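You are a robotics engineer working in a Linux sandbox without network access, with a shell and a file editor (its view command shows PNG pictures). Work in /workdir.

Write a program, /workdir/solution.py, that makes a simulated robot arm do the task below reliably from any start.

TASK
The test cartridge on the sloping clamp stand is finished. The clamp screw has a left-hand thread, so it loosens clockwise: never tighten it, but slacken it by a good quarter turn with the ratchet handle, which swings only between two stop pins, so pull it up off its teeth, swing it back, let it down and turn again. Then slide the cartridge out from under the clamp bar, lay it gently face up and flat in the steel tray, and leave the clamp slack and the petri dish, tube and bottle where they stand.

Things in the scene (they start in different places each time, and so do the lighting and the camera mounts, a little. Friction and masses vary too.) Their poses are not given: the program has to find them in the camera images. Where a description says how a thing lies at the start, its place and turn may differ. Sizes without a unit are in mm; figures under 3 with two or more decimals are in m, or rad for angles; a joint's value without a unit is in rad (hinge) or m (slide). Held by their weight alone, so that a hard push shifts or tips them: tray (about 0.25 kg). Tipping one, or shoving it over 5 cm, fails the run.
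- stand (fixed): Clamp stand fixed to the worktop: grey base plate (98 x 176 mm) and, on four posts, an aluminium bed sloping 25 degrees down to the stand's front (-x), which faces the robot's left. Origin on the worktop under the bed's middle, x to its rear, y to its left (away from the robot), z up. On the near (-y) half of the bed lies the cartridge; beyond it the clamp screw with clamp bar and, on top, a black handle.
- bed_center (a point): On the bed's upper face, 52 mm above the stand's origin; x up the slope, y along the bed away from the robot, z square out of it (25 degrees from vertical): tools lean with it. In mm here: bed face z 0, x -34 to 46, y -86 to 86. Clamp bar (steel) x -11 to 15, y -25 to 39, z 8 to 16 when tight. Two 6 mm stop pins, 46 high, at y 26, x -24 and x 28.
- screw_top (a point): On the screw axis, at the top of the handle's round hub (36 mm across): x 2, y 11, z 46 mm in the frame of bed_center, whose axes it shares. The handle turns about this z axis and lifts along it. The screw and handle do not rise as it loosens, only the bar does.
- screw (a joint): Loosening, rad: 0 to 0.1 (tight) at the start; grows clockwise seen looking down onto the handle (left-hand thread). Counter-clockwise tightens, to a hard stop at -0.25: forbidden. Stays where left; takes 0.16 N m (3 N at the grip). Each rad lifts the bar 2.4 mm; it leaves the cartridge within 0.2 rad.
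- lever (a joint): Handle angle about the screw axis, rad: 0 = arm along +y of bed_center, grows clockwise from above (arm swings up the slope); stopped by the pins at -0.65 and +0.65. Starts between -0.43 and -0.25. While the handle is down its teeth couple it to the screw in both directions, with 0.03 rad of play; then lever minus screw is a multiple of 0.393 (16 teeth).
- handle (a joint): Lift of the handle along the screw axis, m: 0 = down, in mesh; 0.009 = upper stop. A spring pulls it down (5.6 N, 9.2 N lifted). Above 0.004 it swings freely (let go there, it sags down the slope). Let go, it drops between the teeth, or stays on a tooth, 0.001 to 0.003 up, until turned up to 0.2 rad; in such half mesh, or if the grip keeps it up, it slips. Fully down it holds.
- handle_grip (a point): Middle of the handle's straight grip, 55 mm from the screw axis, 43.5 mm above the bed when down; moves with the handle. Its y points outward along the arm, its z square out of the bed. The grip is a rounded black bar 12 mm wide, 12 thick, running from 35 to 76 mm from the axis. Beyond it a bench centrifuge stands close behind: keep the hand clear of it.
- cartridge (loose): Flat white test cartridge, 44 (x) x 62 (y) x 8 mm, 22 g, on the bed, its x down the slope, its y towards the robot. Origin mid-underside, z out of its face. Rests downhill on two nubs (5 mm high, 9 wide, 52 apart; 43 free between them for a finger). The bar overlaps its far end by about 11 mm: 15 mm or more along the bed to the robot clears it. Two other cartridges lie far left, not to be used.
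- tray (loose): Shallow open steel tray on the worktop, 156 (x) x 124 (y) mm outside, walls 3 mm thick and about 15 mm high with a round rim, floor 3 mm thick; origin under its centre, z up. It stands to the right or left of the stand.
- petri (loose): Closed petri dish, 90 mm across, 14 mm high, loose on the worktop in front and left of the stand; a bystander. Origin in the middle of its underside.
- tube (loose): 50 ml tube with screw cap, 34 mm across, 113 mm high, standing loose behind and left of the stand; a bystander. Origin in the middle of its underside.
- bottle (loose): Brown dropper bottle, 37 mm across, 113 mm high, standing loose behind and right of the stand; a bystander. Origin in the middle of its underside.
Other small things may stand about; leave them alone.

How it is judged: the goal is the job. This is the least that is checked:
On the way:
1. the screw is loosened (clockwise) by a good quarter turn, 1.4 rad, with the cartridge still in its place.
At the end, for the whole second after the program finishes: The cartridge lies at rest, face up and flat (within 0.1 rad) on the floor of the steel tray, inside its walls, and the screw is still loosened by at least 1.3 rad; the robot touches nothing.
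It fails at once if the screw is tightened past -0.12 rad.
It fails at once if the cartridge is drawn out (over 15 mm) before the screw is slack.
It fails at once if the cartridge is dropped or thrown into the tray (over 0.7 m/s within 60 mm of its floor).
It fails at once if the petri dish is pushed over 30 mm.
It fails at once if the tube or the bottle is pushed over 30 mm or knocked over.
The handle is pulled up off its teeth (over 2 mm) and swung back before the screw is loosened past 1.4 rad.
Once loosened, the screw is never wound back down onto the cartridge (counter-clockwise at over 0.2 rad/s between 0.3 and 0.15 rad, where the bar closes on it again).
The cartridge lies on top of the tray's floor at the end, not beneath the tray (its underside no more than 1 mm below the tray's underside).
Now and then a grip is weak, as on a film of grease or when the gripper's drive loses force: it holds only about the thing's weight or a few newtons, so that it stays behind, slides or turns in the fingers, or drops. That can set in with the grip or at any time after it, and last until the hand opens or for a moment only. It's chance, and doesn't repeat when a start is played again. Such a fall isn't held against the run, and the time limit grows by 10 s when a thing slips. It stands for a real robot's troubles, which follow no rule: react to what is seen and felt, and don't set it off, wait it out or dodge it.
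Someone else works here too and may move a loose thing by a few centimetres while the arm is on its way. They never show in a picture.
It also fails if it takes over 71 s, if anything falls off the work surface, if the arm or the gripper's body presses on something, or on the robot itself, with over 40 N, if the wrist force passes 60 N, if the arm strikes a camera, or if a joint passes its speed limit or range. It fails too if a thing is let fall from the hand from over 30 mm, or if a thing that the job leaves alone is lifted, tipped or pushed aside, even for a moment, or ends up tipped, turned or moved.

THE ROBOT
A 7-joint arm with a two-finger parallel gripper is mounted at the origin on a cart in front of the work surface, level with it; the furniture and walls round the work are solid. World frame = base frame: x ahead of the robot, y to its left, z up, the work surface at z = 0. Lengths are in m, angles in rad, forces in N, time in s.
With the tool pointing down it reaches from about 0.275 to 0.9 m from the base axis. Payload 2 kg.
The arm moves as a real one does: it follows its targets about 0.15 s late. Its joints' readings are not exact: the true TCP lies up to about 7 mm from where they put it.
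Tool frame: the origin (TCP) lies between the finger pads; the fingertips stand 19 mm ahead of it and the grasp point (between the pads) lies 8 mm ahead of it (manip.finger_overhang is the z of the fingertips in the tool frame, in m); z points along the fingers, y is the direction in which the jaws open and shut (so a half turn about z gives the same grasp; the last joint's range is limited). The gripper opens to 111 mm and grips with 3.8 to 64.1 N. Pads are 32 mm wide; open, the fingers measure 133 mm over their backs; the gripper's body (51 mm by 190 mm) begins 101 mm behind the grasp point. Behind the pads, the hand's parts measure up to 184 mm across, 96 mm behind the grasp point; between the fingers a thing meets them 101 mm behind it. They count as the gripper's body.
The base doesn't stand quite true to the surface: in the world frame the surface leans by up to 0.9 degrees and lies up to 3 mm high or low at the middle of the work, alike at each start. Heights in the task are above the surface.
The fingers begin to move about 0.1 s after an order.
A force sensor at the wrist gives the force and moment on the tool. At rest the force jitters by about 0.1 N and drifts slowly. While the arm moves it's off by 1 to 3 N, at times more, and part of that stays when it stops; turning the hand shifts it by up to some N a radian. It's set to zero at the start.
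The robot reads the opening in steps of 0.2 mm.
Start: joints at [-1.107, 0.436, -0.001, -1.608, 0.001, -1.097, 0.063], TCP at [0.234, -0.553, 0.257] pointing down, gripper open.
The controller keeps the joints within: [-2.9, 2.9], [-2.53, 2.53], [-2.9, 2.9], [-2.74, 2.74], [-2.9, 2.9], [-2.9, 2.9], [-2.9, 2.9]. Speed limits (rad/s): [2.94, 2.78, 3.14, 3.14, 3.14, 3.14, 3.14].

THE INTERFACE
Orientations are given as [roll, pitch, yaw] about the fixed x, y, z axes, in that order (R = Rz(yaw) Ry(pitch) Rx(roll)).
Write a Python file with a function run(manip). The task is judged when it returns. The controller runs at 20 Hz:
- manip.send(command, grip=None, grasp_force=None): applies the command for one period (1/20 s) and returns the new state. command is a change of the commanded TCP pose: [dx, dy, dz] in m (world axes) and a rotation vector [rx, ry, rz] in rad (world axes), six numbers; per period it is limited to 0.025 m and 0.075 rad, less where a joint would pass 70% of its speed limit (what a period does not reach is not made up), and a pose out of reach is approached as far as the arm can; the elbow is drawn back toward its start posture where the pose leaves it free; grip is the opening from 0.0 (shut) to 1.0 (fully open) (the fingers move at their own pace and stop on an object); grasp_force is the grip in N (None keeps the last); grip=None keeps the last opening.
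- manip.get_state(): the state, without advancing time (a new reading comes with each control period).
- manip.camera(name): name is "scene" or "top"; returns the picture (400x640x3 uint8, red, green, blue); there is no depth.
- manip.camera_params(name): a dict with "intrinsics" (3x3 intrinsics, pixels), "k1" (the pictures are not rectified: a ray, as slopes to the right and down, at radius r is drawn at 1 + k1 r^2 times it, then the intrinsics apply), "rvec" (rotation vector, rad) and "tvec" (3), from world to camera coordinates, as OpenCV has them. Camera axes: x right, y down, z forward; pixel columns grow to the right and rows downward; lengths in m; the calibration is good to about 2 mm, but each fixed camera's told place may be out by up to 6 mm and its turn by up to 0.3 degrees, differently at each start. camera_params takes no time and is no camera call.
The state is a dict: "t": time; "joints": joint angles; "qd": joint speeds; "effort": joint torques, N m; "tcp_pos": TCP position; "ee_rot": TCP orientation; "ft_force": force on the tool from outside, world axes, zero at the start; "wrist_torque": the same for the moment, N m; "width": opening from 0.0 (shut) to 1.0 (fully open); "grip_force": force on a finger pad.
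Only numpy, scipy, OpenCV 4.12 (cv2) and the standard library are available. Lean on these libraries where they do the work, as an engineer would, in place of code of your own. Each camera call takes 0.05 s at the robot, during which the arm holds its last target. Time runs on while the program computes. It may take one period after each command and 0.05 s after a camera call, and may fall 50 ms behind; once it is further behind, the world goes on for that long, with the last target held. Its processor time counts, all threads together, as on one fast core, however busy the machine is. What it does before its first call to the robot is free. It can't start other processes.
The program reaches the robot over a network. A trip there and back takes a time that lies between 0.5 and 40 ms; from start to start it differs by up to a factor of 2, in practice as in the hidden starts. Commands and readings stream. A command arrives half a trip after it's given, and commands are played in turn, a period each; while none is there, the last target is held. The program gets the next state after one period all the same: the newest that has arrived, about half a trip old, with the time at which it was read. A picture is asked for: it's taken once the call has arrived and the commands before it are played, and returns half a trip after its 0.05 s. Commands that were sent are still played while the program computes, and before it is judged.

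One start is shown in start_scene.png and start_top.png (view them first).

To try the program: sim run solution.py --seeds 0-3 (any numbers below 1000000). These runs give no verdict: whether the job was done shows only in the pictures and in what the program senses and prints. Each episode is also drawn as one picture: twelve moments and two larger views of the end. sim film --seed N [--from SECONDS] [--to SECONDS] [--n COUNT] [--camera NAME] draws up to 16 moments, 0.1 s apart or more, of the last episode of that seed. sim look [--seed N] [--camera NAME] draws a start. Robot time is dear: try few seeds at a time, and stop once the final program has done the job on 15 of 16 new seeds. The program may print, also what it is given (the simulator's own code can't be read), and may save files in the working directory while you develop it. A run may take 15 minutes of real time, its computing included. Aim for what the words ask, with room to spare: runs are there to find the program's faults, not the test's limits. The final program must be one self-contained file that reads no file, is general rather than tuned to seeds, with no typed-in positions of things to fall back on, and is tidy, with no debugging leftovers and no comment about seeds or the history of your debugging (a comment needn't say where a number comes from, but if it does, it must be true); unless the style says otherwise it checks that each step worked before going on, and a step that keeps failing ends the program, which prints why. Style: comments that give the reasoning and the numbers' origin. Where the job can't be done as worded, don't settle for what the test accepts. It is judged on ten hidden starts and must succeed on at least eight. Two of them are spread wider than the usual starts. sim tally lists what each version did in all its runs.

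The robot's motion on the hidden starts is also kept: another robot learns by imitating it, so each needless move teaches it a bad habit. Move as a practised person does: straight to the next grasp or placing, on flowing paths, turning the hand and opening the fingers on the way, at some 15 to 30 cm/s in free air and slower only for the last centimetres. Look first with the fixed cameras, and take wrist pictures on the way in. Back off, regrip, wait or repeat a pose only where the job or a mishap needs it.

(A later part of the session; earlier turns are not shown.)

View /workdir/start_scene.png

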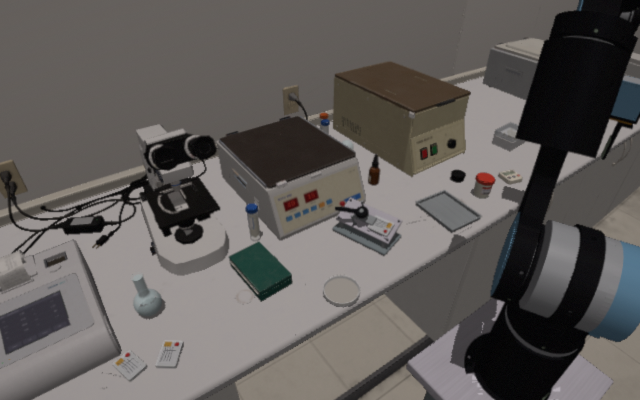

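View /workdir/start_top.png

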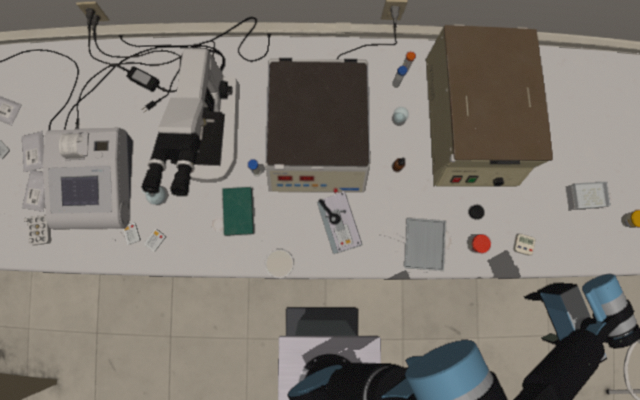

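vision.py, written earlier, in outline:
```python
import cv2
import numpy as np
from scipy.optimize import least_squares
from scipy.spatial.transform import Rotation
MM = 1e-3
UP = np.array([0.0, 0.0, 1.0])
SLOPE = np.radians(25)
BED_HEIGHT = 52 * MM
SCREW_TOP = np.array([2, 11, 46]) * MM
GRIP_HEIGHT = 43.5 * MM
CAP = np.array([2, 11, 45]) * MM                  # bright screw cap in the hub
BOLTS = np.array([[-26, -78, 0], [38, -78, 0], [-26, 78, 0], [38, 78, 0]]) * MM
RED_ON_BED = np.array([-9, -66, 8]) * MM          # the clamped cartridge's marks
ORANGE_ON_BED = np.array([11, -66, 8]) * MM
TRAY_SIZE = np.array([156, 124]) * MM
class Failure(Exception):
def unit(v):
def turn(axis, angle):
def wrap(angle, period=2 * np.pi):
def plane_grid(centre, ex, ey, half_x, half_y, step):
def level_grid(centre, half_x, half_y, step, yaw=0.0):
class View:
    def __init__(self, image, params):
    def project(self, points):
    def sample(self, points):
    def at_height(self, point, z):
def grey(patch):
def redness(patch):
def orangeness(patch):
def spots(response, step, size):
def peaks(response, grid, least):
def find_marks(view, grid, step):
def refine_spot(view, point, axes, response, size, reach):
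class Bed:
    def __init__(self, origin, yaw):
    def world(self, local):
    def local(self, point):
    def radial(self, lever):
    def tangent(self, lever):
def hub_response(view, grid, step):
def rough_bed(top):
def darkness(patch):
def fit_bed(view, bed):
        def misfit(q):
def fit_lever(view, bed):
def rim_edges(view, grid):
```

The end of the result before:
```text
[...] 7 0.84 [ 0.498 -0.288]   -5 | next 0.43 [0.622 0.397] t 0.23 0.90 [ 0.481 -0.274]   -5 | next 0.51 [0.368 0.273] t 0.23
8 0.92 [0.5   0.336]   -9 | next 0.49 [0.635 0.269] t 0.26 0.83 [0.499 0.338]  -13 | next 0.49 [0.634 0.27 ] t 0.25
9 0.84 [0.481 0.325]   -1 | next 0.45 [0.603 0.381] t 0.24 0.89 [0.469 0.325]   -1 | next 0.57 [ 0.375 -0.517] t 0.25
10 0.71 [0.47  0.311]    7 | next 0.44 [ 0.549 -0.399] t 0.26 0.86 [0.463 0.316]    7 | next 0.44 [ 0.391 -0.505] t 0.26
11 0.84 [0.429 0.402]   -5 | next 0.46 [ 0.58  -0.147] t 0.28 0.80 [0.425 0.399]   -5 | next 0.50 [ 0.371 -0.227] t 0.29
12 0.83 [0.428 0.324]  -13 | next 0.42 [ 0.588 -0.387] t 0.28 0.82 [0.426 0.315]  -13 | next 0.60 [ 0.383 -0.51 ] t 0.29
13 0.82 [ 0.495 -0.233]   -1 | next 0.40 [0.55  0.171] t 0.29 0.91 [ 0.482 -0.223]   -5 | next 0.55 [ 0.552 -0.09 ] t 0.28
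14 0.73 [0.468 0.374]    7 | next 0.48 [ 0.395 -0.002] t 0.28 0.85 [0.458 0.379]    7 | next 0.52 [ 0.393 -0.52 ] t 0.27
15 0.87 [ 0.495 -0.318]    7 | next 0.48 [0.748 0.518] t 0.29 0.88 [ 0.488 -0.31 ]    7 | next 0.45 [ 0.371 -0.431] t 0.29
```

```bash
cd /workdir; cat > rec.py <<'E'

import pickle
class Rec:
    def __init__(s,m): s.m=m; s.log=[]; s.pics=[]; s.finger_overhang=m.finger_overhang; s.cmd=np.zeros(3)
    def send(s,c,grip=None,grasp_force=None):
        st=s.m.send(c,grip=grip,grasp_force=grasp_force); s.log.append(dict(st,c=np.array(c),grip=grip,gf=grasp_force)); return st
    def get_state(s): return s.m.get_state()
    def camera(s,n):
        im=s.m.camera(n); s.pics.append((s.m.get_state(),n,im,s.m.camera_params(n))); return im
    def camera_params(s,n): return s.m.camera_params(n)
_run=run
NOTES={}
def run(manip):
    r=Rec(manip)
    try: _run(r)
    finally:
        import glob
        n=len(glob.glob('/workdir/data/run_*.pkl'))
        pickle.dump((r.log,r.pics,NOTES),open('/workdir/data/run_%03d.pkl'%n,'wb')); print('log',n)
E
cat > e1.py <<'E'

def run(manip):
    V=[View(manip.camera(c),manip.camera_params(c)) for c in('top','scene')]
    b=rough_bed(V[0]);B=[fit_bed(v,b) for v in V];L=np.mean([fit_lever(v,b) for v,b in zip(V,B)])
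    bed=Bed((B[0].origin+B[1].origin)/2,(B[0].yaw+B[1].yaw)/2)
    NOTES.update(o=bed.origin,yaw=bed.yaw,L=L,marks=[])
    st=manip.get_state(); S=dict(p=st['tcp_pos'].copy(),R=Rotation.from_euler('xyz',st['ee_rot']).as_matrix())
    def step(p,R,g=None,f=None):
        st=manip.send(np.r_[p-S['p'],Rotation.from_matrix(R@S['R'].T).as_rotvec()],grip=g,grasp_force=f);S['p']=p.copy();S['R']=R;return st
    def move(p,R,T,g=None):
        p0,R0=S['p'],S['R'];rv=Rotation.from_matrix(R@R0.T).as_rotvec();n=int(T*20)
        for i in range(1,n+1):
            u=i/n;u=u*u*(3-2*u);step(p0+(p-p0)*u,turn(rv,u)@R0,g)
    def hold(n,g=None,f=None):
        for i in range(n): st=step(S['p'],S['R'],g,f)
        return st
    n=bed.normal;r=bed.radial(L);t=bed.tangent(L)
    R=np.c_[r,t,-n];print(np.linalg.det(R))
    p=bed.world([.002,.011,GRIP_HEIGHT])+.058*r+.008*n+.008*t
    move(p+.07*n,R,3.5,.056/.111);hold(5)
    for c in('top','scene'):manip.camera(c)
    move(p,R,1.2);st=hold(8);f0=st['ft_force']
    for c in('top','scene'):manip.camera(c)
    w=.056;sh=0;touched=False
    while w>.008:
        w-=.001
        st=step(S['p']-(t*.0005 if touched and w>.012 else 0),R,w/.111,25)
        if not touched and (st['ft_force']-f0)@t<-1.0: touched=True;print('touch',st['t'],w,st['width']*.111);S0=S['p'];step(S0-t*(st['width']*.111-w)/2,R)
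    hold(10,0.)
    for c in('top','scene'):manip.camera(c)
    p=S['p']
    for d in (r*.001,-r*.001,0*r,-n*.001,0*r,n*.004,n*.008,n*.011,0*n,t*.002,t*.004):
        move(p+d,R,.3);hold(8)
    hold(10,.5)
E
cat vision.py e1.py rec.py > x.py; sim run x.py --seeds 0
cat > show.py <<'E'
import sys,pickle
from vision import *
np.set_printoptions(precision=1,suppress=True,linewidth=220,floatmode='fixed')
log,pics,N=pickle.load(open('data/run_%03d.pkl'%int(sys.argv[1]),'rb'))
t0,t1,k=float(sys.argv[2]),float(sys.argv[3]),int(sys.argv[4])
bed=Bed(N['o'],N['yaw']);cmd=log[0]['tcp_pos'].copy()
f=lambda v,p=1:' '.join('%6.*f'%(p,x) for x in v)
for i,s in enumerate(log):
    cmd=cmd+s['c'][:3]
    if t0<=s['t']<=t1 and i%k==0:
        R=Rotation.from_euler('xyz',s['ee_rot']).as_matrix();x=R[:,0]@bed.R;lev=np.arctan2(x[0],x[1])
        A=np.c_[R[:,0],R[:,1],-R[:,2]]
        print('%5.2f p'%s['t'],f(bed.local(s['tcp_pos'])*1e3),'a %6.3f e'%lev,f((cmd-s['tcp_pos'])@A*1e3),'F',f(s['ft_force']@A),'T',f(s['wrist_torque']@A,2),'w %5.1f %5.1f gf %4.1f'%(s['width']*111,(s['grip'] if s['grip'] is not None else -.01)*111,s['grip_force']))
E
python3 show.py 0 0 100 2
```

```text
seed 0: ran (18.38 s, 0.07 s of it while the program computed)
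  peaks (forces smoothed over 0.04 s; joint_speed as a share of its limit): {'wrist_N': 19.19, 'joint_speed': 0.22}
  printed:
    1.0000000000000002
    touch 7.6917 0.017999999999999967 0.020759336211548844
    log 0
seed 0 drawn, picture: /workdir/pics/film_19_0.png
1 run
 0.24 p  516.0 -343.8  -14.7 a  1.282 e   -0.2   -0.3   -0.1 F    0.0    0.0    0.0 T  -0.00   0.01  -0.00 w 111.0  56.0 gf  0.0
 0.34 p  516.0 -343.8  -14.7 a  1.282 e   -2.1   -2.8   -0.5 F   -0.1    0.3    0.4 T  -0.03   0.02  -0.00 w 106.2  56.0 gf  0.0
 0.44 p  514.7 -343.0  -14.8 a  1.278 e   -5.0   -6.8   -0.8 F    0.5    0.5    0.4 T  -0.03   0.04  -0.01 w  81.8  56.0 gf  0.0
 0.54 p  511.0 -340.6  -13.9 a  1.267 e   -7.3  -10.8   -1.3 F   -0.1    0.9   -1.4 T  -0.03   0.02  -0.01 w  60.1  56.0 gf  0.0
 0.64 p  505.2 -335.9  -11.9 a  1.248 e   -9.4  -14.1   -2.2 F   -1.2    0.4    0.3 T  -0.03   0.01  -0.00 w  56.6  56.0 gf  0.0
 0.74 p  497.2 -328.8   -9.3 a  1.221 e  -11.3  -16.8   -3.0 F   -0.3    2.6   -0.3 T  -0.01  -0.01  -0.01 w  56.1  56.0 gf  0.0
 0.84 p  487.2 -320.4   -6.5 a  1.188 e  -12.7  -19.7   -3.5 F    0.5    1.3    0.1 T  -0.02  -0.00   0.01 w  56.1  56.0 gf  0.0
 0.94 p  475.3 -310.9   -3.3 a  1.150 e  -13.6  -22.8   -3.6 F    0.5    2.0   -1.4 T  -0.01  -0.01  -0.00 w  56.1  56.0 gf  0.0
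 1.04 p  461.8 -300.2    0.2 a  1.108 e  -14.1  -26.0   -3.6 F   -0.9    0.1    0.5 T  -0.01  -0.04   0.00 w  56.1  56.0 gf  0.0
 1.14 p  446.8 -288.4    4.2 a  1.061 e  -14.1  -29.1   -3.5 F   -1.1    0.2   -0.0 T   0.00  -0.05   0.01 w  56.1  56.0 gf  0.0
 1.24 p  430.4 -275.4    8.6 a  1.010 e  -13.6  -32.1   -3.3 F   -2.2    1.4   -0.7 T   0.02  -0.05   0.00 w  56.1  56.0 gf  0.0
 1.34 p  412.8 -261.5   13.3 a  0.956 e  -12.6  -34.8   -2.9 F   -2.3    1.3   -2.6 T   0.04  -0.06   0.00 w  56.1  56.0 gf  0.0
 1.44 p  394.1 -246.7   18.2 a  0.898 e  -11.1  -37.3   -2.4 F    0.3    2.5   -1.0 T   0.07  -0.08  -0.00 w  56.1  56.0 gf  0.0
 1.54 p  374.4 -231.1   23.4 a  0.838 e   -9.2  -39.5   -1.8 F   -3.1    0.8   -0.5 T   0.07  -0.08   0.01 w  56.1  56.0 gf  0.0
 1.64 p  353.8 -214.9   28.8 a  0.776 e   -7.0  -41.2   -1.1 F   -1.1    1.3    2.2 T   0.09  -0.10   0.01 w  56.1  56.0 gf  0.0
 1.74 p  332.6 -198.2   34.4 a  0.712 e   -4.5  -42.6   -0.4 F   -1.9    1.0   -0.4 T   0.12  -0.10   0.02 w  56.1  56.0 gf  0.0
 1.84 p  310.9 -181.1   40.1 a  0.647 e   -1.7  -43.5    0.3 F   -1.7    1.4   -1.3 T   0.12  -0.13   0.01 w  56.1  56.0 gf  0.0
 1.94 p  288.8 -163.6   45.9 a  0.581 e    1.3  -43.9    1.1 F   -0.4    1.0   -1.5 T   0.15  -0.13   0.01 w  56.1  56.0 gf  0.0
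 2.04 p  266.7 -146.0   52.2 a  0.515 e    4.2  -43.8    1.3 F   -1.4    0.6   -1.3 T   0.17  -0.13   0.02 w  56.1  56.0 gf  0.0
 2.14 p  244.6 -128.2   58.6 a  0.449 e    7.0  -43.4    1.4 F   -5.1    1.2   -0.4 T   0.20  -0.14   0.02 w  56.1  56.0 gf  0.0
 2.24 p  222.3 -110.5   64.5 a  0.383 e    9.7  -42.2    1.9 F   -2.5    2.9   -1.1 T   0.22  -0.15   0.02 w  56.1  56.0 gf  0.0
 2.34 p  200.1  -92.5   70.2 a  0.317 e   11.9  -40.5    2.5 F   -3.2    0.3   -0.9 T   0.24  -0.14   0.03 w  56.1  56.0 gf  0.0
 2.44 p  177.8  -76.2   75.6 a  0.252 e   15.0  -38.4    3.3 F   -4.3   -0.3   -2.5 T   0.26  -0.15   0.03 w  56.1  56.0 gf  0.0
 2.54 p  156.4  -59.9   81.0 a  0.189 e   17.4  -35.9    3.8 F   -7.0    2.5   -1.2 T   0.29  -0.14   0.04 w  56.1  56.0 gf  0.0
 2.64 p  135.7  -43.7   86.4 a  0.128 e   18.8  -33.3    3.9 F   -4.5    1.8   -2.0 T   0.29  -0.13   0.05 w  56.1  56.0 gf  0.0
 2.74 p  115.9  -28.1   91.5 a  0.069 e   19.8  -30.3    4.0 F   -3.7   -1.1   -3.1 T   0.32  -0.13   0.03 w  56.1  56.0 gf  0.0
 2.84 p   96.9  -13.4   96.4 a  0.013 e   20.3  -27.3    3.9 F   -5.3    1.9   -1.4 T   0.33  -0.14   0.04 w  56.1  56.0 gf  0.0
 2.94 p   79.1    0.6  101.0 a -0.039 e   20.3  -24.1    3.7 F   -3.7    0.4   -1.6 T   0.35  -0.11   0.04 w  56.1  56.0 gf  0.0
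 3.04 p   62.5   13.5  105.3 a -0.089 e   19.7  -20.9    3.4 F   -5.8    1.9   -0.3 T   0.36  -0.11   0.04 w  56.1  56.0 gf  0.0
 3.14 p   47.3   25.3  109.2 a -0.134 e   18.5  -17.7    2.9 F   -5.6    1.2   -1.6 T   0.37  -0.12   0.06 w  56.1  56.0 gf  0.0
 3.24 p   33.6   36.0  112.7 a -0.174 e   16.8  -14.5    2.4 F   -5.3    2.1   -1.6 T   0.37  -0.11   0.05 w  56.1  56.0 gf  0.0
 3.34 p   21.2   45.7  115.8 a -0.211 e   14.2  -11.2    1.8 F   -5.8    1.7   -2.8 T   0.41  -0.07   0.05 w  56.1  56.0 gf  0.0
 3.44 p   11.5   53.7  117.8 a -0.240 e   11.5   -8.7    1.7 F   -6.3    1.1   -1.0 T   0.41  -0.08   0.06 w  56.1  56.0 gf  0.0
 3.54 p    4.2   59.8  119.2 a -0.263 e    8.8   -6.7    1.6 F   -5.4    0.5   -3.4 T   0.42  -0.08   0.06 w  56.1  56.0 gf  0.0
 3.64 p   -1.3   64.4  120.4 a -0.280 e    5.5   -4.4    1.0 F   -6.7    0.1   -3.2 T   0.41  -0.08   0.05 w  56.1  56.0 gf  0.0
 3.74 p   -4.4   67.6  121.4 a -0.291 e    2.0   -2.4    0.1 F   -6.2    0.8   -2.2 T   0.42  -0.06   0.07 w  56.1  -1.1 gf  0.0
 3.84 p   -5.6   68.3  121.8 a -0.295 e    1.0   -1.5   -0.3 F   -6.1    0.8   -2.0 T   0.42  -0.09   0.06 w  56.1  -1.1 gf  0.0
 3.94 p   -5.5   68.4  121.9 a -0.295 e    0.9   -1.6   -0.4 F   -6.4    0.5   -2.1 T   0.40  -0.08   0.05 w  56.1  -1.1 gf  0.0
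 4.17 p   -6.2   68.8  122.1 a -0.296 e    0.3   -1.0   -2.0 F   -6.6    1.0   -2.0 T   0.42  -0.09   0.06 w  56.1  -1.1 gf  0.0
 4.27 p   -6.4   69.0  121.4 a -0.296 e    0.0   -0.9   -5.1 F   -6.2    1.2   -1.6 T   0.41  -0.08   0.05 w  56.1  -1.1 gf  0.0
 4.37 p   -6.0   69.2  118.7 a -0.295 e   -0.0   -1.4   -8.2 F   -6.8    0.2   -2.0 T   0.39  -0.11   0.06 w  56.1  -1.1 gf  0.0
 4.47 p   -6.2   69.9  114.2 a -0.295 e   -0.8   -1.4  -10.9 F   -5.7   -0.0   -1.9 T   0.40  -0.08   0.06 w  56.1  -1.1 gf  0.0
 4.57 p   -6.7   69.7  107.5 a -0.296 e   -0.7   -0.9  -12.4 F   -5.5    0.6   -2.0 T   0.41  -0.08   0.06 w  56.1  -1.1 gf  0.0
 4.67 p   -7.0   68.9   99.5 a -0.295 e   -0.1   -0.3  -13.0 F   -6.6    1.3   -2.7 T   0.43  -0.11   0.06 w  56.1  -1.1 gf  0.0
 4.77 p   -6.9   68.8   90.9 a -0.296 e    0.1   -0.4  -13.1 F   -7.6    1.6   -2.1 T   0.39  -0.10   0.06 w  56.1  -1.1 gf  0.0
 4.87 p   -6.7   68.7   82.3 a -0.296 e    0.2   -0.5  -12.6 F   -6.1    1.5   -1.8 T   0.41  -0.09   0.05 w  56.1  -1.1 gf  0.0
 4.97 p   -6.6   68.7   73.9 a -0.296 e    0.2   -0.6  -11.4 F   -6.0    1.1   -1.5 T   0.40  -0.10   0.06 w  56.1  -1.1 gf  0.0
 5.07 p   -6.6   68.7   66.3 a -0.296 e    0.3   -0.6   -9.6 F   -6.0    1.1   -3.3 T   0.40  -0.09   0.06 w  56.1  -1.1 gf  0.0
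 5.17 p   -6.6   68.7   59.9 a -0.296 e    0.3   -0.6   -7.0 F   -7.3    1.3   -3.4 T   0.40  -0.09   0.04 w  56.1  -1.1 gf  0.0
 5.27 p   -6.3   68.9   55.2 a -0.297 e    0.2   -0.9   -3.7 F   -6.1    1.9   -2.3 T   0.40  -0.09   0.06 w  56.1  -1.1 gf  0.0
 5.37 p   -6.4   68.5   52.6 a -0.297 e    0.5   -0.8   -1.1 F   -6.2    0.7   -1.9 T   0.41  -0.08   0.06 w  56.1  -1.1 gf  0.0
 5.47 p   -6.5   68.0   51.8 a -0.297 e    1.0   -0.6   -0.3 F   -6.4    0.8   -1.9 T   0.41  -0.10   0.06 w  56.1  -1.1 gf  0.0
 5.57 p   -6.5   68.5   52.2 a -0.297 e    0.5   -0.7   -0.7 F   -6.5    1.1   -1.7 T   0.41  -0.08   0.06 w  56.1  -1.1 gf  0.0
 5.67 p   -6.5   68.9   52.4 a -0.297 e    0.1   -0.7   -0.9 F   -6.2    0.9   -1.6 T   0.41  -0.08   0.05 w  56.1  -1.1 gf  0.0
 5.89 p   -6.7   68.8   52.0 a -0.297 e    0.1   -0.5   -0.5 F   -6.4    1.0   -1.8 T   0.41  -0.10   0.06 w  56.1  54.0 gf  0.0
 5.99 p   -6.7   68.9   52.0 a -0.296 e    0.1   -0.6   -0.5 F   -5.9    0.7   -1.7 T   0.41  -0.08   0.05 w  54.6  52.0 gf  0.0
 6.09 p   -6.3   68.9   51.9 a -0.296 e    0.2   -1.0   -0.4 F   -6.1    0.8   -1.9 T   0.40  -0.09   0.05 w  52.7  50.0 gf  0.0
 6.19 p   -6.4   68.9   51.9 a -0.296 e    0.2   -0.9   -0.4 F   -6.2    0.7   -2.0 T   0.40  -0.08   0.06 w  50.6  48.0 gf  0.0
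 6.29 p   -6.6   68.9   51.9 a -0.296 e    0.1   -0.7   -0.4 F   -6.4    0.9   -2.0 T   0.41  -0.09   0.06 w  48.7  46.0 gf  0.0
 6.39 p   -6.7   68.9   52.0 a -0.296 e    0.1   -0.6   -0.5 F   -6.1    0.8   -1.9 T   0.39  -0.08   0.07 w  46.5  44.0 gf  0.0
 6.49 p   -6.6   68.9   52.0 a -0.296 e    0.1   -0.7   -0.5 F   -6.1    0.6   -2.0 T   0.42  -0.08   0.05 w  44.6  42.0 gf  0.0
 6.59 p   -6.6   68.9   52.0 a -0.296 e    0.1   -0.7   -0.5 F   -6.1    0.6   -2.0 T   0.40  -0.09   0.05 w  42.7  40.0 gf  0.0
 6.69 p   -6.6   68.9   52.0 a -0.296 e    0.1   -0.7   -0.5 F   -6.1    0.7   -1.8 T   0.40  -0.08   0.06 w  40.6  38.0 gf  0.0
 6.79 p   -6.6   68.9   51.9 a -0.296 e    0.1   -0.7   -0.4 F   -6.1    0.7   -1.9 T   0.41  -0.08   0.05 w  38.7  36.0 gf  0.0
 6.89 p   -6.6   68.9   51.9 a -0.296 e    0.1   -0.7   -0.4 F   -6.1    0.9   -1.7 T   0.41  -0.10   0.06 w  36.7  34.0 gf  0.0
 6.99 p   -6.6   68.9   51.9 a -0.296 e    0.1   -0.7   -0.4 F   -6.0    0.7   -1.8 T   0.41  -0.08   0.06 w  34.6  32.0 gf  0.0
 7.09 p   -6.6   68.9   51.9 a -0.296 e    0.1   -0.7   -0.5 F   -6.2    0.5   -1.9 T   0.42  -0.09   0.06 w  32.7  30.0 gf  0.0
 7.19 p   -6.6   68.9   51.9 a -0.296 e    0.1   -0.7   -0.4 F   -6.0    0.7   -1.8 T   0.41  -0.08   0.06 w  30.5  28.0 gf  0.0
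 7.29 p   -6.6   68.9   51.9 a -0.296 e    0.1   -0.7   -0.4 F   -6.1    0.4   -1.9 T   0.40  -0.09   0.05 w  28.6  26.0 gf  0.0
 7.39 p   -6.6   68.9   51.9 a -0.296 e    0.1   -0.7   -0.5 F   -6.1    0.7   -1.8 T   0.41  -0.07   0.05 w  26.7  24.0 gf  0.0
 7.49 p   -6.6   68.9   51.9 a -0.296 e    0.1   -0.7   -0.5 F   -6.0    0.6   -1.9 T   0.43  -0.06   0.05 w  24.6  22.0 gf  0.0
 7.59 p   -6.6   69.0   52.0 a -0.296 e    0.0   -0.7   -0.5 F   -5.8    0.5   -2.0 T   0.46  -0.03   0.04 w  22.7  20.0 gf  0.1
 7.69 p   -6.8   69.0   52.0 a -0.296 e   -0.0   -0.5   -0.5 F   -5.6   -0.1   -1.9 T   0.57  -0.01   0.04 w  20.8  18.0 gf  0.4
 7.79 p   -6.9   69.0   52.0 a -0.296 e   -0.1   -2.3   -0.5 F   -5.4   -0.1   -2.1 T   0.57   0.03   0.03 w  18.6  17.0 gf  0.4
 7.89 p   -7.7   68.7   52.0 a -0.296 e   -0.0   -2.4   -0.5 F   -5.1    0.3   -1.7 T   0.51   0.05   0.04 w  17.4  15.0 gf  0.3
 7.99 p   -8.9   68.3   52.0 a -0.296 e    0.1   -2.2   -0.5 F   -6.3    0.5   -2.1 T   0.49   0.01   0.05 w  15.7  13.0 gf  0.2
 8.09 p   -9.9   67.9   52.0 a -0.297 e    0.1   -1.1   -0.5 F   -5.6    0.2   -1.5 T   0.54   0.05   0.04 w  13.6  11.0 gf  0.9
 8.19 p  -11.5   67.5   51.9 a -0.295 e    0.0    0.5   -0.4 F   -6.5   -4.4   -0.6 T   1.61  -0.28  -0.24 w  12.2   9.0 gf 24.4
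 8.29 p  -11.5   67.5   51.9 a -0.296 e    0.0    0.6   -0.4 F   -6.0   -4.1   -1.3 T   1.59  -0.10  -0.23 w  12.2   0.0 gf 24.3
 8.39 p  -11.3   67.5   51.9 a -0.295 e    0.0    0.3   -0.4 F   -6.4   -4.8   -0.8 T   1.79  -0.10  -0.28 w  12.4   0.0 gf 24.4
 8.49 p  -11.3   67.5   51.9 a -0.295 e    0.0    0.3   -0.4 F   -6.2   -4.9   -1.0 T   1.80  -0.11  -0.28 w  12.4   0.0 gf 24.4
 8.59 p  -11.3   67.5   51.9 a -0.295 e    0.0    0.3   -0.4 F   -6.3   -4.9   -0.9 T   1.77  -0.11  -0.29 w  12.4   0.0 gf 24.4
 8.69 p  -11.3   67.5   51.9 a -0.295 e    0.0    0.3   -0.4 F   -6.3   -4.9   -0.8 T   1.78  -0.11  -0.29 w  12.4   0.0 gf 24.4
 8.93 p  -11.3   67.5   51.9 a -0.295 e    0.1    0.3   -0.4 F   -6.4   -4.8   -0.7 T   1.77  -0.12  -0.29 w  12.4  -1.1 gf 24.4
 9.03 p  -11.3   67.5   51.9 a -0.295 e    0.5    0.4   -0.4 F   -6.5   -4.7   -0.9 T   1.76  -0.14  -0.27 w  12.4  -1.1 gf 24.4
 9.12 p  -11.3   67.6   51.9 a -0.295 e    0.9    0.3   -0.4 F   -7.3   -4.9   -0.6 T   1.81  -0.34  -0.29 w  12.4  -1.1 gf 24.4
 9.22 p  -11.3   67.6   51.7 a -0.295 e    1.0    0.3   -0.3 F   -8.6   -4.9    0.1 T   1.81  -0.63  -0.27 w  12.4  -1.1 gf 24.4
 9.32 p  -11.3   67.7   51.7 a -0.295 e    0.9    0.3   -0.2 F   -8.7   -4.9    1.0 T   1.81  -0.70  -0.28 w  12.4  -1.1 gf 24.4
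 9.43 p  -11.3   67.7   51.7 a -0.295 e    0.9    0.3   -0.2 F   -8.3   -4.9    0.7 T   1.82  -0.60  -0.29 w  12.4  -1.1 gf 24.4
 9.53 p  -11.3   67.6   51.8 a -0.295 e    1.0    0.3   -0.3 F   -7.7   -5.0   -0.1 T   1.82  -0.45  -0.29 w  12.4  -1.1 gf 24.4
 9.62 p  -11.3   67.6   51.8 a -0.295 e    0.8    0.3   -0.3 F   -7.8   -4.9    0.1 T   1.82  -0.48  -0.28 w  12.4  -1.1 gf 24.4
 9.72 p  -11.2   67.6   51.8 a -0.295 e   -0.0    0.3   -0.3 F   -7.7   -5.0    0.0 T   1.80  -0.43  -0.29 w  12.4  -1.1 gf 24.4
 9.82 p  -11.2   67.6   51.9 a -0.295 e   -0.9    0.2   -0.4 F   -7.6   -5.0   -1.2 T   1.82  -0.42  -0.28 w  12.4  -1.1 gf 24.4
 9.93 p  -11.1   67.6   52.0 a -0.295 e   -1.0    0.2   -0.5 F   -6.7   -5.1   -2.1 T   1.84  -0.19  -0.30 w  12.4  -1.1 gf 24.4
10.03 p  -11.1   67.5   52.2 a -0.295 e   -0.9    0.2   -0.7 F   -6.3   -5.3   -3.4 T   1.82  -0.06  -0.29 w  12.4  -1.1 gf 24.4
10.12 p  -11.1   67.5   52.2 a -0.295 e   -0.9    0.1   -0.7 F   -5.5   -5.4   -3.0 T   1.85   0.13  -0.31 w  12.4  -1.1 gf 24.4
10.22 p  -11.1   67.5   52.1 a -0.295 e   -0.9    0.2   -0.6 F   -4.9   -5.3   -1.6 T   1.84   0.28  -0.30 w  12.4  -1.1 gf 24.4
10.32 p  -11.2   67.5   52.1 a -0.296 e   -0.8    0.3   -0.6 F   -4.5   -4.8   -1.3 T   1.80   0.32  -0.30 w  12.4  -1.1 gf 24.4
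10.43 p  -11.2   67.5   52.1 a -0.296 e   -0.4    0.3   -0.6 F   -4.5   -4.7   -1.7 T   1.80   0.30  -0.29 w  12.4  -1.1 gf 24.4
10.53 p  -11.2   67.5   52.0 a -0.296 e    0.0    0.3   -0.5 F   -5.7   -4.8   -1.3 T   1.80   0.04  -0.28 w  12.4  -1.1 gf 24.4
10.62 p  -11.2   67.5   51.9 a -0.296 e    0.1    0.3   -0.4 F   -6.5   -4.8   -0.1 T   1.83  -0.19  -0.29 w  12.4  -1.1 gf 24.4
10.72 p  -11.2   67.6   51.9 a -0.296 e    0.0    0.2   -0.4 F   -7.0   -4.8    0.2 T   1.85  -0.28  -0.29 w  12.4  -1.1 gf 24.4
10.82 p  -11.2   67.6   51.9 a -0.296 e    0.0    0.2   -0.4 F   -6.7   -4.8    0.0 T   1.84  -0.22  -0.30 w  12.4  -1.1 gf 24.4
10.93 p  -11.2   67.6   51.9 a -0.296 e    0.0    0.2   -0.4 F   -6.3   -5.0   -0.3 T   1.84  -0.13  -0.29 w  12.4  -1.1 gf 24.4
11.03 p  -11.2   67.6   51.9 a -0.296 e    0.0    0.2   -0.5 F   -6.1   -5.0   -0.4 T   1.85  -0.06  -0.30 w  12.4  -1.1 gf 24.4
11.12 p  -11.2   67.6   51.9 a -0.296 e    0.0    0.2   -0.9 F   -6.1   -5.0   -0.4 T   1.85  -0.05  -0.30 w  12.4  -1.1 gf 24.4
11.22 p  -11.2   67.6   51.7 a -0.296 e    0.0    0.2   -1.2 F   -6.2   -5.1    1.5 T   1.91  -0.15  -0.30 w  12.4  -1.1 gf 24.4
11.32 p  -11.2   67.7   51.5 a -0.296 e   -0.0    0.2   -1.0 F   -6.9   -5.4    3.8 T   1.96  -0.31  -0.30 w  12.4  -1.1 gf 24.5
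11.43 p  -11.2   67.7   51.4 a -0.296 e   -0.1    0.2   -0.9 F   -6.9   -5.3    4.8 T   1.99  -0.39  -0.32 w  12.4  -1.1 gf 24.5
11.53 p  -11.2   67.7   51.4 a -0.296 e   -0.1    0.2   -0.9 F   -7.0   -5.3    4.9 T   1.99  -0.42  -0.31 w  12.4  -1.1 gf 24.5
11.62 p  -11.2   67.7   51.4 a -0.296 e   -0.0    0.2   -0.9 F   -7.0   -5.4    5.1 T   1.99  -0.40  -0.31 w  12.4  -1.1 gf 24.5
11.72 p  -11.2   67.7   51.4 a -0.296 e   -0.1    0.2   -0.9 F   -7.0   -5.4    4.9 T   1.97  -0.41  -0.32 w  12.4  -1.1 gf 24.5
11.82 p  -11.2   67.7   51.5 a -0.296 e   -0.1    0.2   -0.5 F   -6.9   -5.3    4.7 T   1.98  -0.39  -0.31 w  12.4  -1.1 gf 24.5
11.93 p  -11.2   67.6   51.6 a -0.296 e   -0.0    0.2   -0.2 F   -6.9   -5.1    3.0 T   1.93  -0.35  -0.30 w  12.4  -1.1 gf 24.4
12.03 p  -11.2   67.6   51.8 a -0.296 e    0.0    0.2   -0.3 F   -6.7   -5.0    0.7 T   1.86  -0.24  -0.29 w  12.4  -1.1 gf 24.4
12.12 p  -11.2   67.6   51.9 a -0.296 e    0.0    0.2   -0.4 F   -6.2   -4.9   -0.7 T   1.83  -0.11  -0.29 w  12.4  -1.1 gf 24.4
12.22 p  -11.1   67.6   52.0 a -0.296 e    0.1    0.2   -0.5 F   -6.0   -5.3   -0.9 T   1.85  -0.03  -0.29 w  12.4  -1.1 gf 24.4
12.32 p  -11.2   67.6   51.9 a -0.296 e    0.1    0.2   -0.4 F   -5.9   -5.2   -0.8 T   1.84  -0.01  -0.29 w  12.4  -1.1 gf 24.4
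12.43 p  -11.2   67.6   51.9 a -0.296 e    0.1    0.2   -0.1 F   -5.7   -5.3   -0.9 T   1.84  -0.02  -0.29 w  12.4  -1.1 gf 24.4
12.53 p  -11.2   67.5   52.0 a -0.296 e    0.1    0.2    1.5 F   -6.1   -5.2   -1.9 T   1.79  -0.06  -0.29 w  12.4  -1.1 gf 24.4
12.62 p  -11.3   67.5   52.3 a -0.296 e    0.1    0.3    2.9 F   -5.5   -4.6   -5.1 T   1.63   0.18  -0.26 w  12.4  -1.1 gf 24.3
12.72 p  -11.3   67.4   53.2 a -0.297 e    0.2    0.3    2.3 F   -4.8   -4.7   -7.8 T   1.61   0.43  -0.27 w  12.4  -1.1 gf 24.3
12.82 p  -11.1   67.5   54.6 a -0.296 e    0.2    0.1    0.9 F   -4.8   -5.4   -8.3 T   1.76   0.38  -0.30 w  12.4  -1.1 gf 24.3
12.93 p  -10.9   67.5   55.3 a -0.296 e    0.2   -0.1    0.2 F   -5.0   -5.7   -8.7 T   1.89   0.38  -0.33 w  12.4  -1.1 gf 24.3
13.03 p  -10.8   67.5   55.6 a -0.296 e    0.2   -0.2   -0.1 F   -5.0   -5.9   -8.9 T   1.97   0.38  -0.36 w  12.4  -1.1 gf 24.4
13.12 p  -10.7   67.6   55.7 a -0.296 e    0.2   -0.3    0.1 F   -5.1   -6.4   -8.6 T   2.06   0.35  -0.37 w  12.4  -1.1 gf 24.4
13.22 p  -10.6   67.6   55.9 a -0.296 e    0.2   -0.4    1.6 F   -5.0   -6.6   -9.0 T   2.10   0.39  -0.40 w  12.4  -1.1 gf 24.4
13.32 p  -10.6   67.6   56.8 a -0.296 e    0.2   -0.4    2.4 F   -4.8   -6.5   -9.6 T   2.11   0.42  -0.38 w  12.4  -1.1 gf 24.4
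13.43 p  -10.5   67.6   58.6 a -0.296 e    0.2   -0.4    0.9 F   -5.1   -7.3   -9.3 T   2.16   0.38  -0.39 w  12.4  -1.1 gf 24.4
13.53 p  -10.4   67.6   59.8 a -0.296 e    0.2   -0.5   -0.3 F   -5.6   -7.6  -10.1 T   2.19   0.33  -0.40 w  12.6  -1.1 gf 24.4
13.62 p  -10.4   67.6   60.0 a -0.296 e    0.2   -0.6   -0.5 F   -5.7   -7.6  -10.4 T   2.22   0.32  -0.42 w  12.6  -1.1 gf 24.5
13.72 p  -10.3   67.6   60.1 a -0.296 e    0.3   -0.7   -0.6 F   -5.9   -7.8  -10.4 T   2.28   0.30  -0.42 w  12.6  -1.1 gf 24.5
13.82 p  -10.2   67.6   60.2 a -0.296 e    0.3   -0.7   -0.5 F   -5.8   -7.9  -10.5 T   2.32   0.27  -0.42 w  12.6  -1.1 gf 24.5
13.93 p  -10.2   67.6   60.3 a -0.296 e    0.3   -0.8    0.7 F   -5.8   -7.8  -10.5 T   2.34   0.28  -0.44 w  12.6  -1.1 gf 24.5
14.03 p  -10.3   67.6   60.7 a -0.296 e    0.2   -0.7    1.6 F   -5.7   -7.8  -10.7 T   2.28   0.34  -0.42 w  12.6  -1.1 gf 24.5
14.12 p  -10.4   67.6   61.5 a -0.297 e    0.2   -0.6    1.0 F   -5.4   -7.7  -10.8 T   2.22   0.36  -0.40 w  12.6  -1.1 gf 24.4
14.22 p  -10.3   67.5   62.3 a -0.297 e    0.4   -0.6    0.2 F   -5.4   -7.6  -16.1 T   2.13   0.47  -0.40 w  12.4  -1.1 gf 24.3
14.32 p  -10.2   67.5   62.4 a -0.296 e    0.4   -0.7    0.1 F   -4.7   -7.7  -17.5 T   2.15   0.69  -0.41 w  12.6  -1.1 gf 24.3
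14.43 p  -10.3   67.4   62.4 a -0.296 e    0.4   -0.6    0.1 F   -4.6   -7.6  -18.0 T   2.12   0.74  -0.42 w  12.6  -1.1 gf 24.3
14.53 p  -10.2   67.4   62.5 a -0.296 e    0.4   -0.6   -0.8 F   -4.9   -7.5  -18.6 T   2.11   0.71  -0.41 w  12.6  -1.1 gf 24.2
14.62 p  -10.1   67.5   62.5 a -0.296 e    0.4   -0.8   -5.5 F   -5.1   -7.8  -19.1 T   2.20   0.68  -0.44 w  12.6  -1.1 gf 24.3
14.72 p  -10.1   67.7   61.3 a -0.296 e    0.2   -0.9   -9.0 F   -9.3   -7.9  -10.4 T   2.43  -0.51  -0.46 w  12.6  -1.1 gf 24.6
14.82 p  -10.4   67.7   57.2 a -0.296 e    0.2   -0.5   -5.7 F   -8.8   -7.8   -9.0 T   2.24  -0.37  -0.41 w  12.6  -1.1 gf 24.5
14.93 p  -10.5   67.7   54.0 a -0.296 e    0.1   -0.4   -2.5 F   -7.8   -6.9   -8.9 T   2.23  -0.28  -0.41 w  12.6  -1.1 gf 24.5
15.03 p  -10.5   67.7   53.3 a -0.296 e    0.1   -0.5   -1.8 F   -8.3   -7.6   -7.9 T   2.30  -0.38  -0.43 w  12.6  -1.1 gf 24.5
15.12 p  -10.3   67.7   53.3 a -0.296 e    0.1   -0.7   -1.8 F   -8.5   -8.3   -7.6 T   2.45  -0.45  -0.45 w  12.6  -1.1 gf 24.6
15.22 p  -10.1   67.8   53.3 a -0.295 e    0.1   -0.7   -1.8 F   -8.4   -8.7   -7.4 T   2.55  -0.46  -0.49 w  12.6  -1.1 gf 24.7
15.32 p  -10.0   67.8   53.3 a -0.295 e    0.1    0.0   -1.8 F   -8.2   -9.0   -7.7 T   2.62  -0.40  -0.50 w  12.6  -1.1 gf 24.7
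15.43 p   -9.9   67.8   53.3 a -0.296 e    0.2    0.8   -1.8 F   -7.7   -9.1   -7.6 T   2.68  -0.30  -0.53 w  12.6  -1.1 gf 24.8
15.53 p   -9.8   67.8   53.2 a -0.297 e    0.2    0.8   -1.7 F   -7.4   -9.7   -7.6 T   2.78  -0.17  -0.54 w  12.9  -1.1 gf 24.9
15.62 p   -9.6   67.9   53.1 a -0.297 e    0.2    0.6   -1.6 F   -7.1  -10.0   -7.5 T   2.89  -0.20  -0.57 w  12.9  -1.1 gf 25.0
15.72 p   -9.6   67.9   53.2 a -0.296 e    0.2    0.6   -1.7 F   -7.1  -10.2   -7.6 T   2.95  -0.16  -0.57 w  12.9  -1.1 gf 25.0
15.82 p   -9.5   67.9   53.2 a -0.296 e    0.2    0.5   -1.7 F   -7.1  -10.6   -7.6 T   2.99  -0.18  -0.59 w  12.9  -1.1 gf 25.1
15.93 p   -9.4   67.9   53.2 a -0.296 e    0.2    0.5   -1.7 F   -7.0  -10.9   -7.7 T   3.04  -0.15  -0.60 w  12.9  -1.1 gf 25.1
16.02 p   -9.3   68.0   53.2 a -0.295 e    0.2    1.2   -1.7 F   -7.2  -10.8   -7.6 T   3.09  -0.18  -0.62 w  12.9  -1.1 gf 25.2
16.12 p   -9.2   68.0   53.2 a -0.296 e    0.2    2.0   -1.7 F   -7.6  -11.5   -7.7 T   3.20  -0.33  -0.63 w  13.1  -1.1 gf 25.2
16.23 p   -8.9   68.1   53.1 a -0.296 e    0.2    1.8   -1.6 F   -7.8  -12.2   -7.5 T   3.39  -0.37  -0.67 w  13.1  -1.1 gf 25.5
16.32 p   -8.6   68.2   53.1 a -0.296 e    0.2    1.6   -1.6 F   -8.1  -12.7   -7.2 T   3.50  -0.38  -0.70 w  13.1  -1.1 gf 25.6
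16.43 p   -8.6   68.2   53.1 a -0.295 e    0.2    1.5   -1.6 F   -8.1  -13.0   -7.2 T   3.54  -0.36  -0.70 w  13.4  -1.1 gf 25.7
16.52 p   -8.5   68.2   53.1 a -0.295 e    0.2    1.5   -1.6 F   -7.8  -13.3   -7.1 T   3.58  -0.33  -0.73 w  13.4  -1.1 gf 25.7
16.62 p   -8.4   68.2   53.1 a -0.295 e    0.2    1.4   -1.6 F   -7.6  -13.4   -7.3 T   3.61  -0.30  -0.73 w  13.4  55.5 gf 25.8
16.73 p   -7.1   69.0   53.4 a -0.300 e   -0.1   -0.1   -1.9 F   -6.8   -0.4   -1.3 T   0.41  -0.18   0.05 w  18.1  55.5 gf  0.0
16.82 p   -4.2   70.7   54.0 a -0.299 e   -0.9   -3.4   -2.5 F   -5.7    1.2   -1.3 T   0.36  -0.07   0.05 w  42.5  55.5 gf  0.0
16.93 p   -4.1   70.5   53.7 a -0.297 e   -0.8   -3.4   -2.2 F   -5.9    1.0   -2.1 T   0.40  -0.09   0.05 w  53.9  55.5 gf  0.0
17.02 p   -4.6   70.4   53.2 a -0.296 e   -0.7   -2.9   -1.7 F   -6.3    1.1   -1.5 T   0.40  -0.09   0.05 w  55.4  55.5 gf  0.0
```

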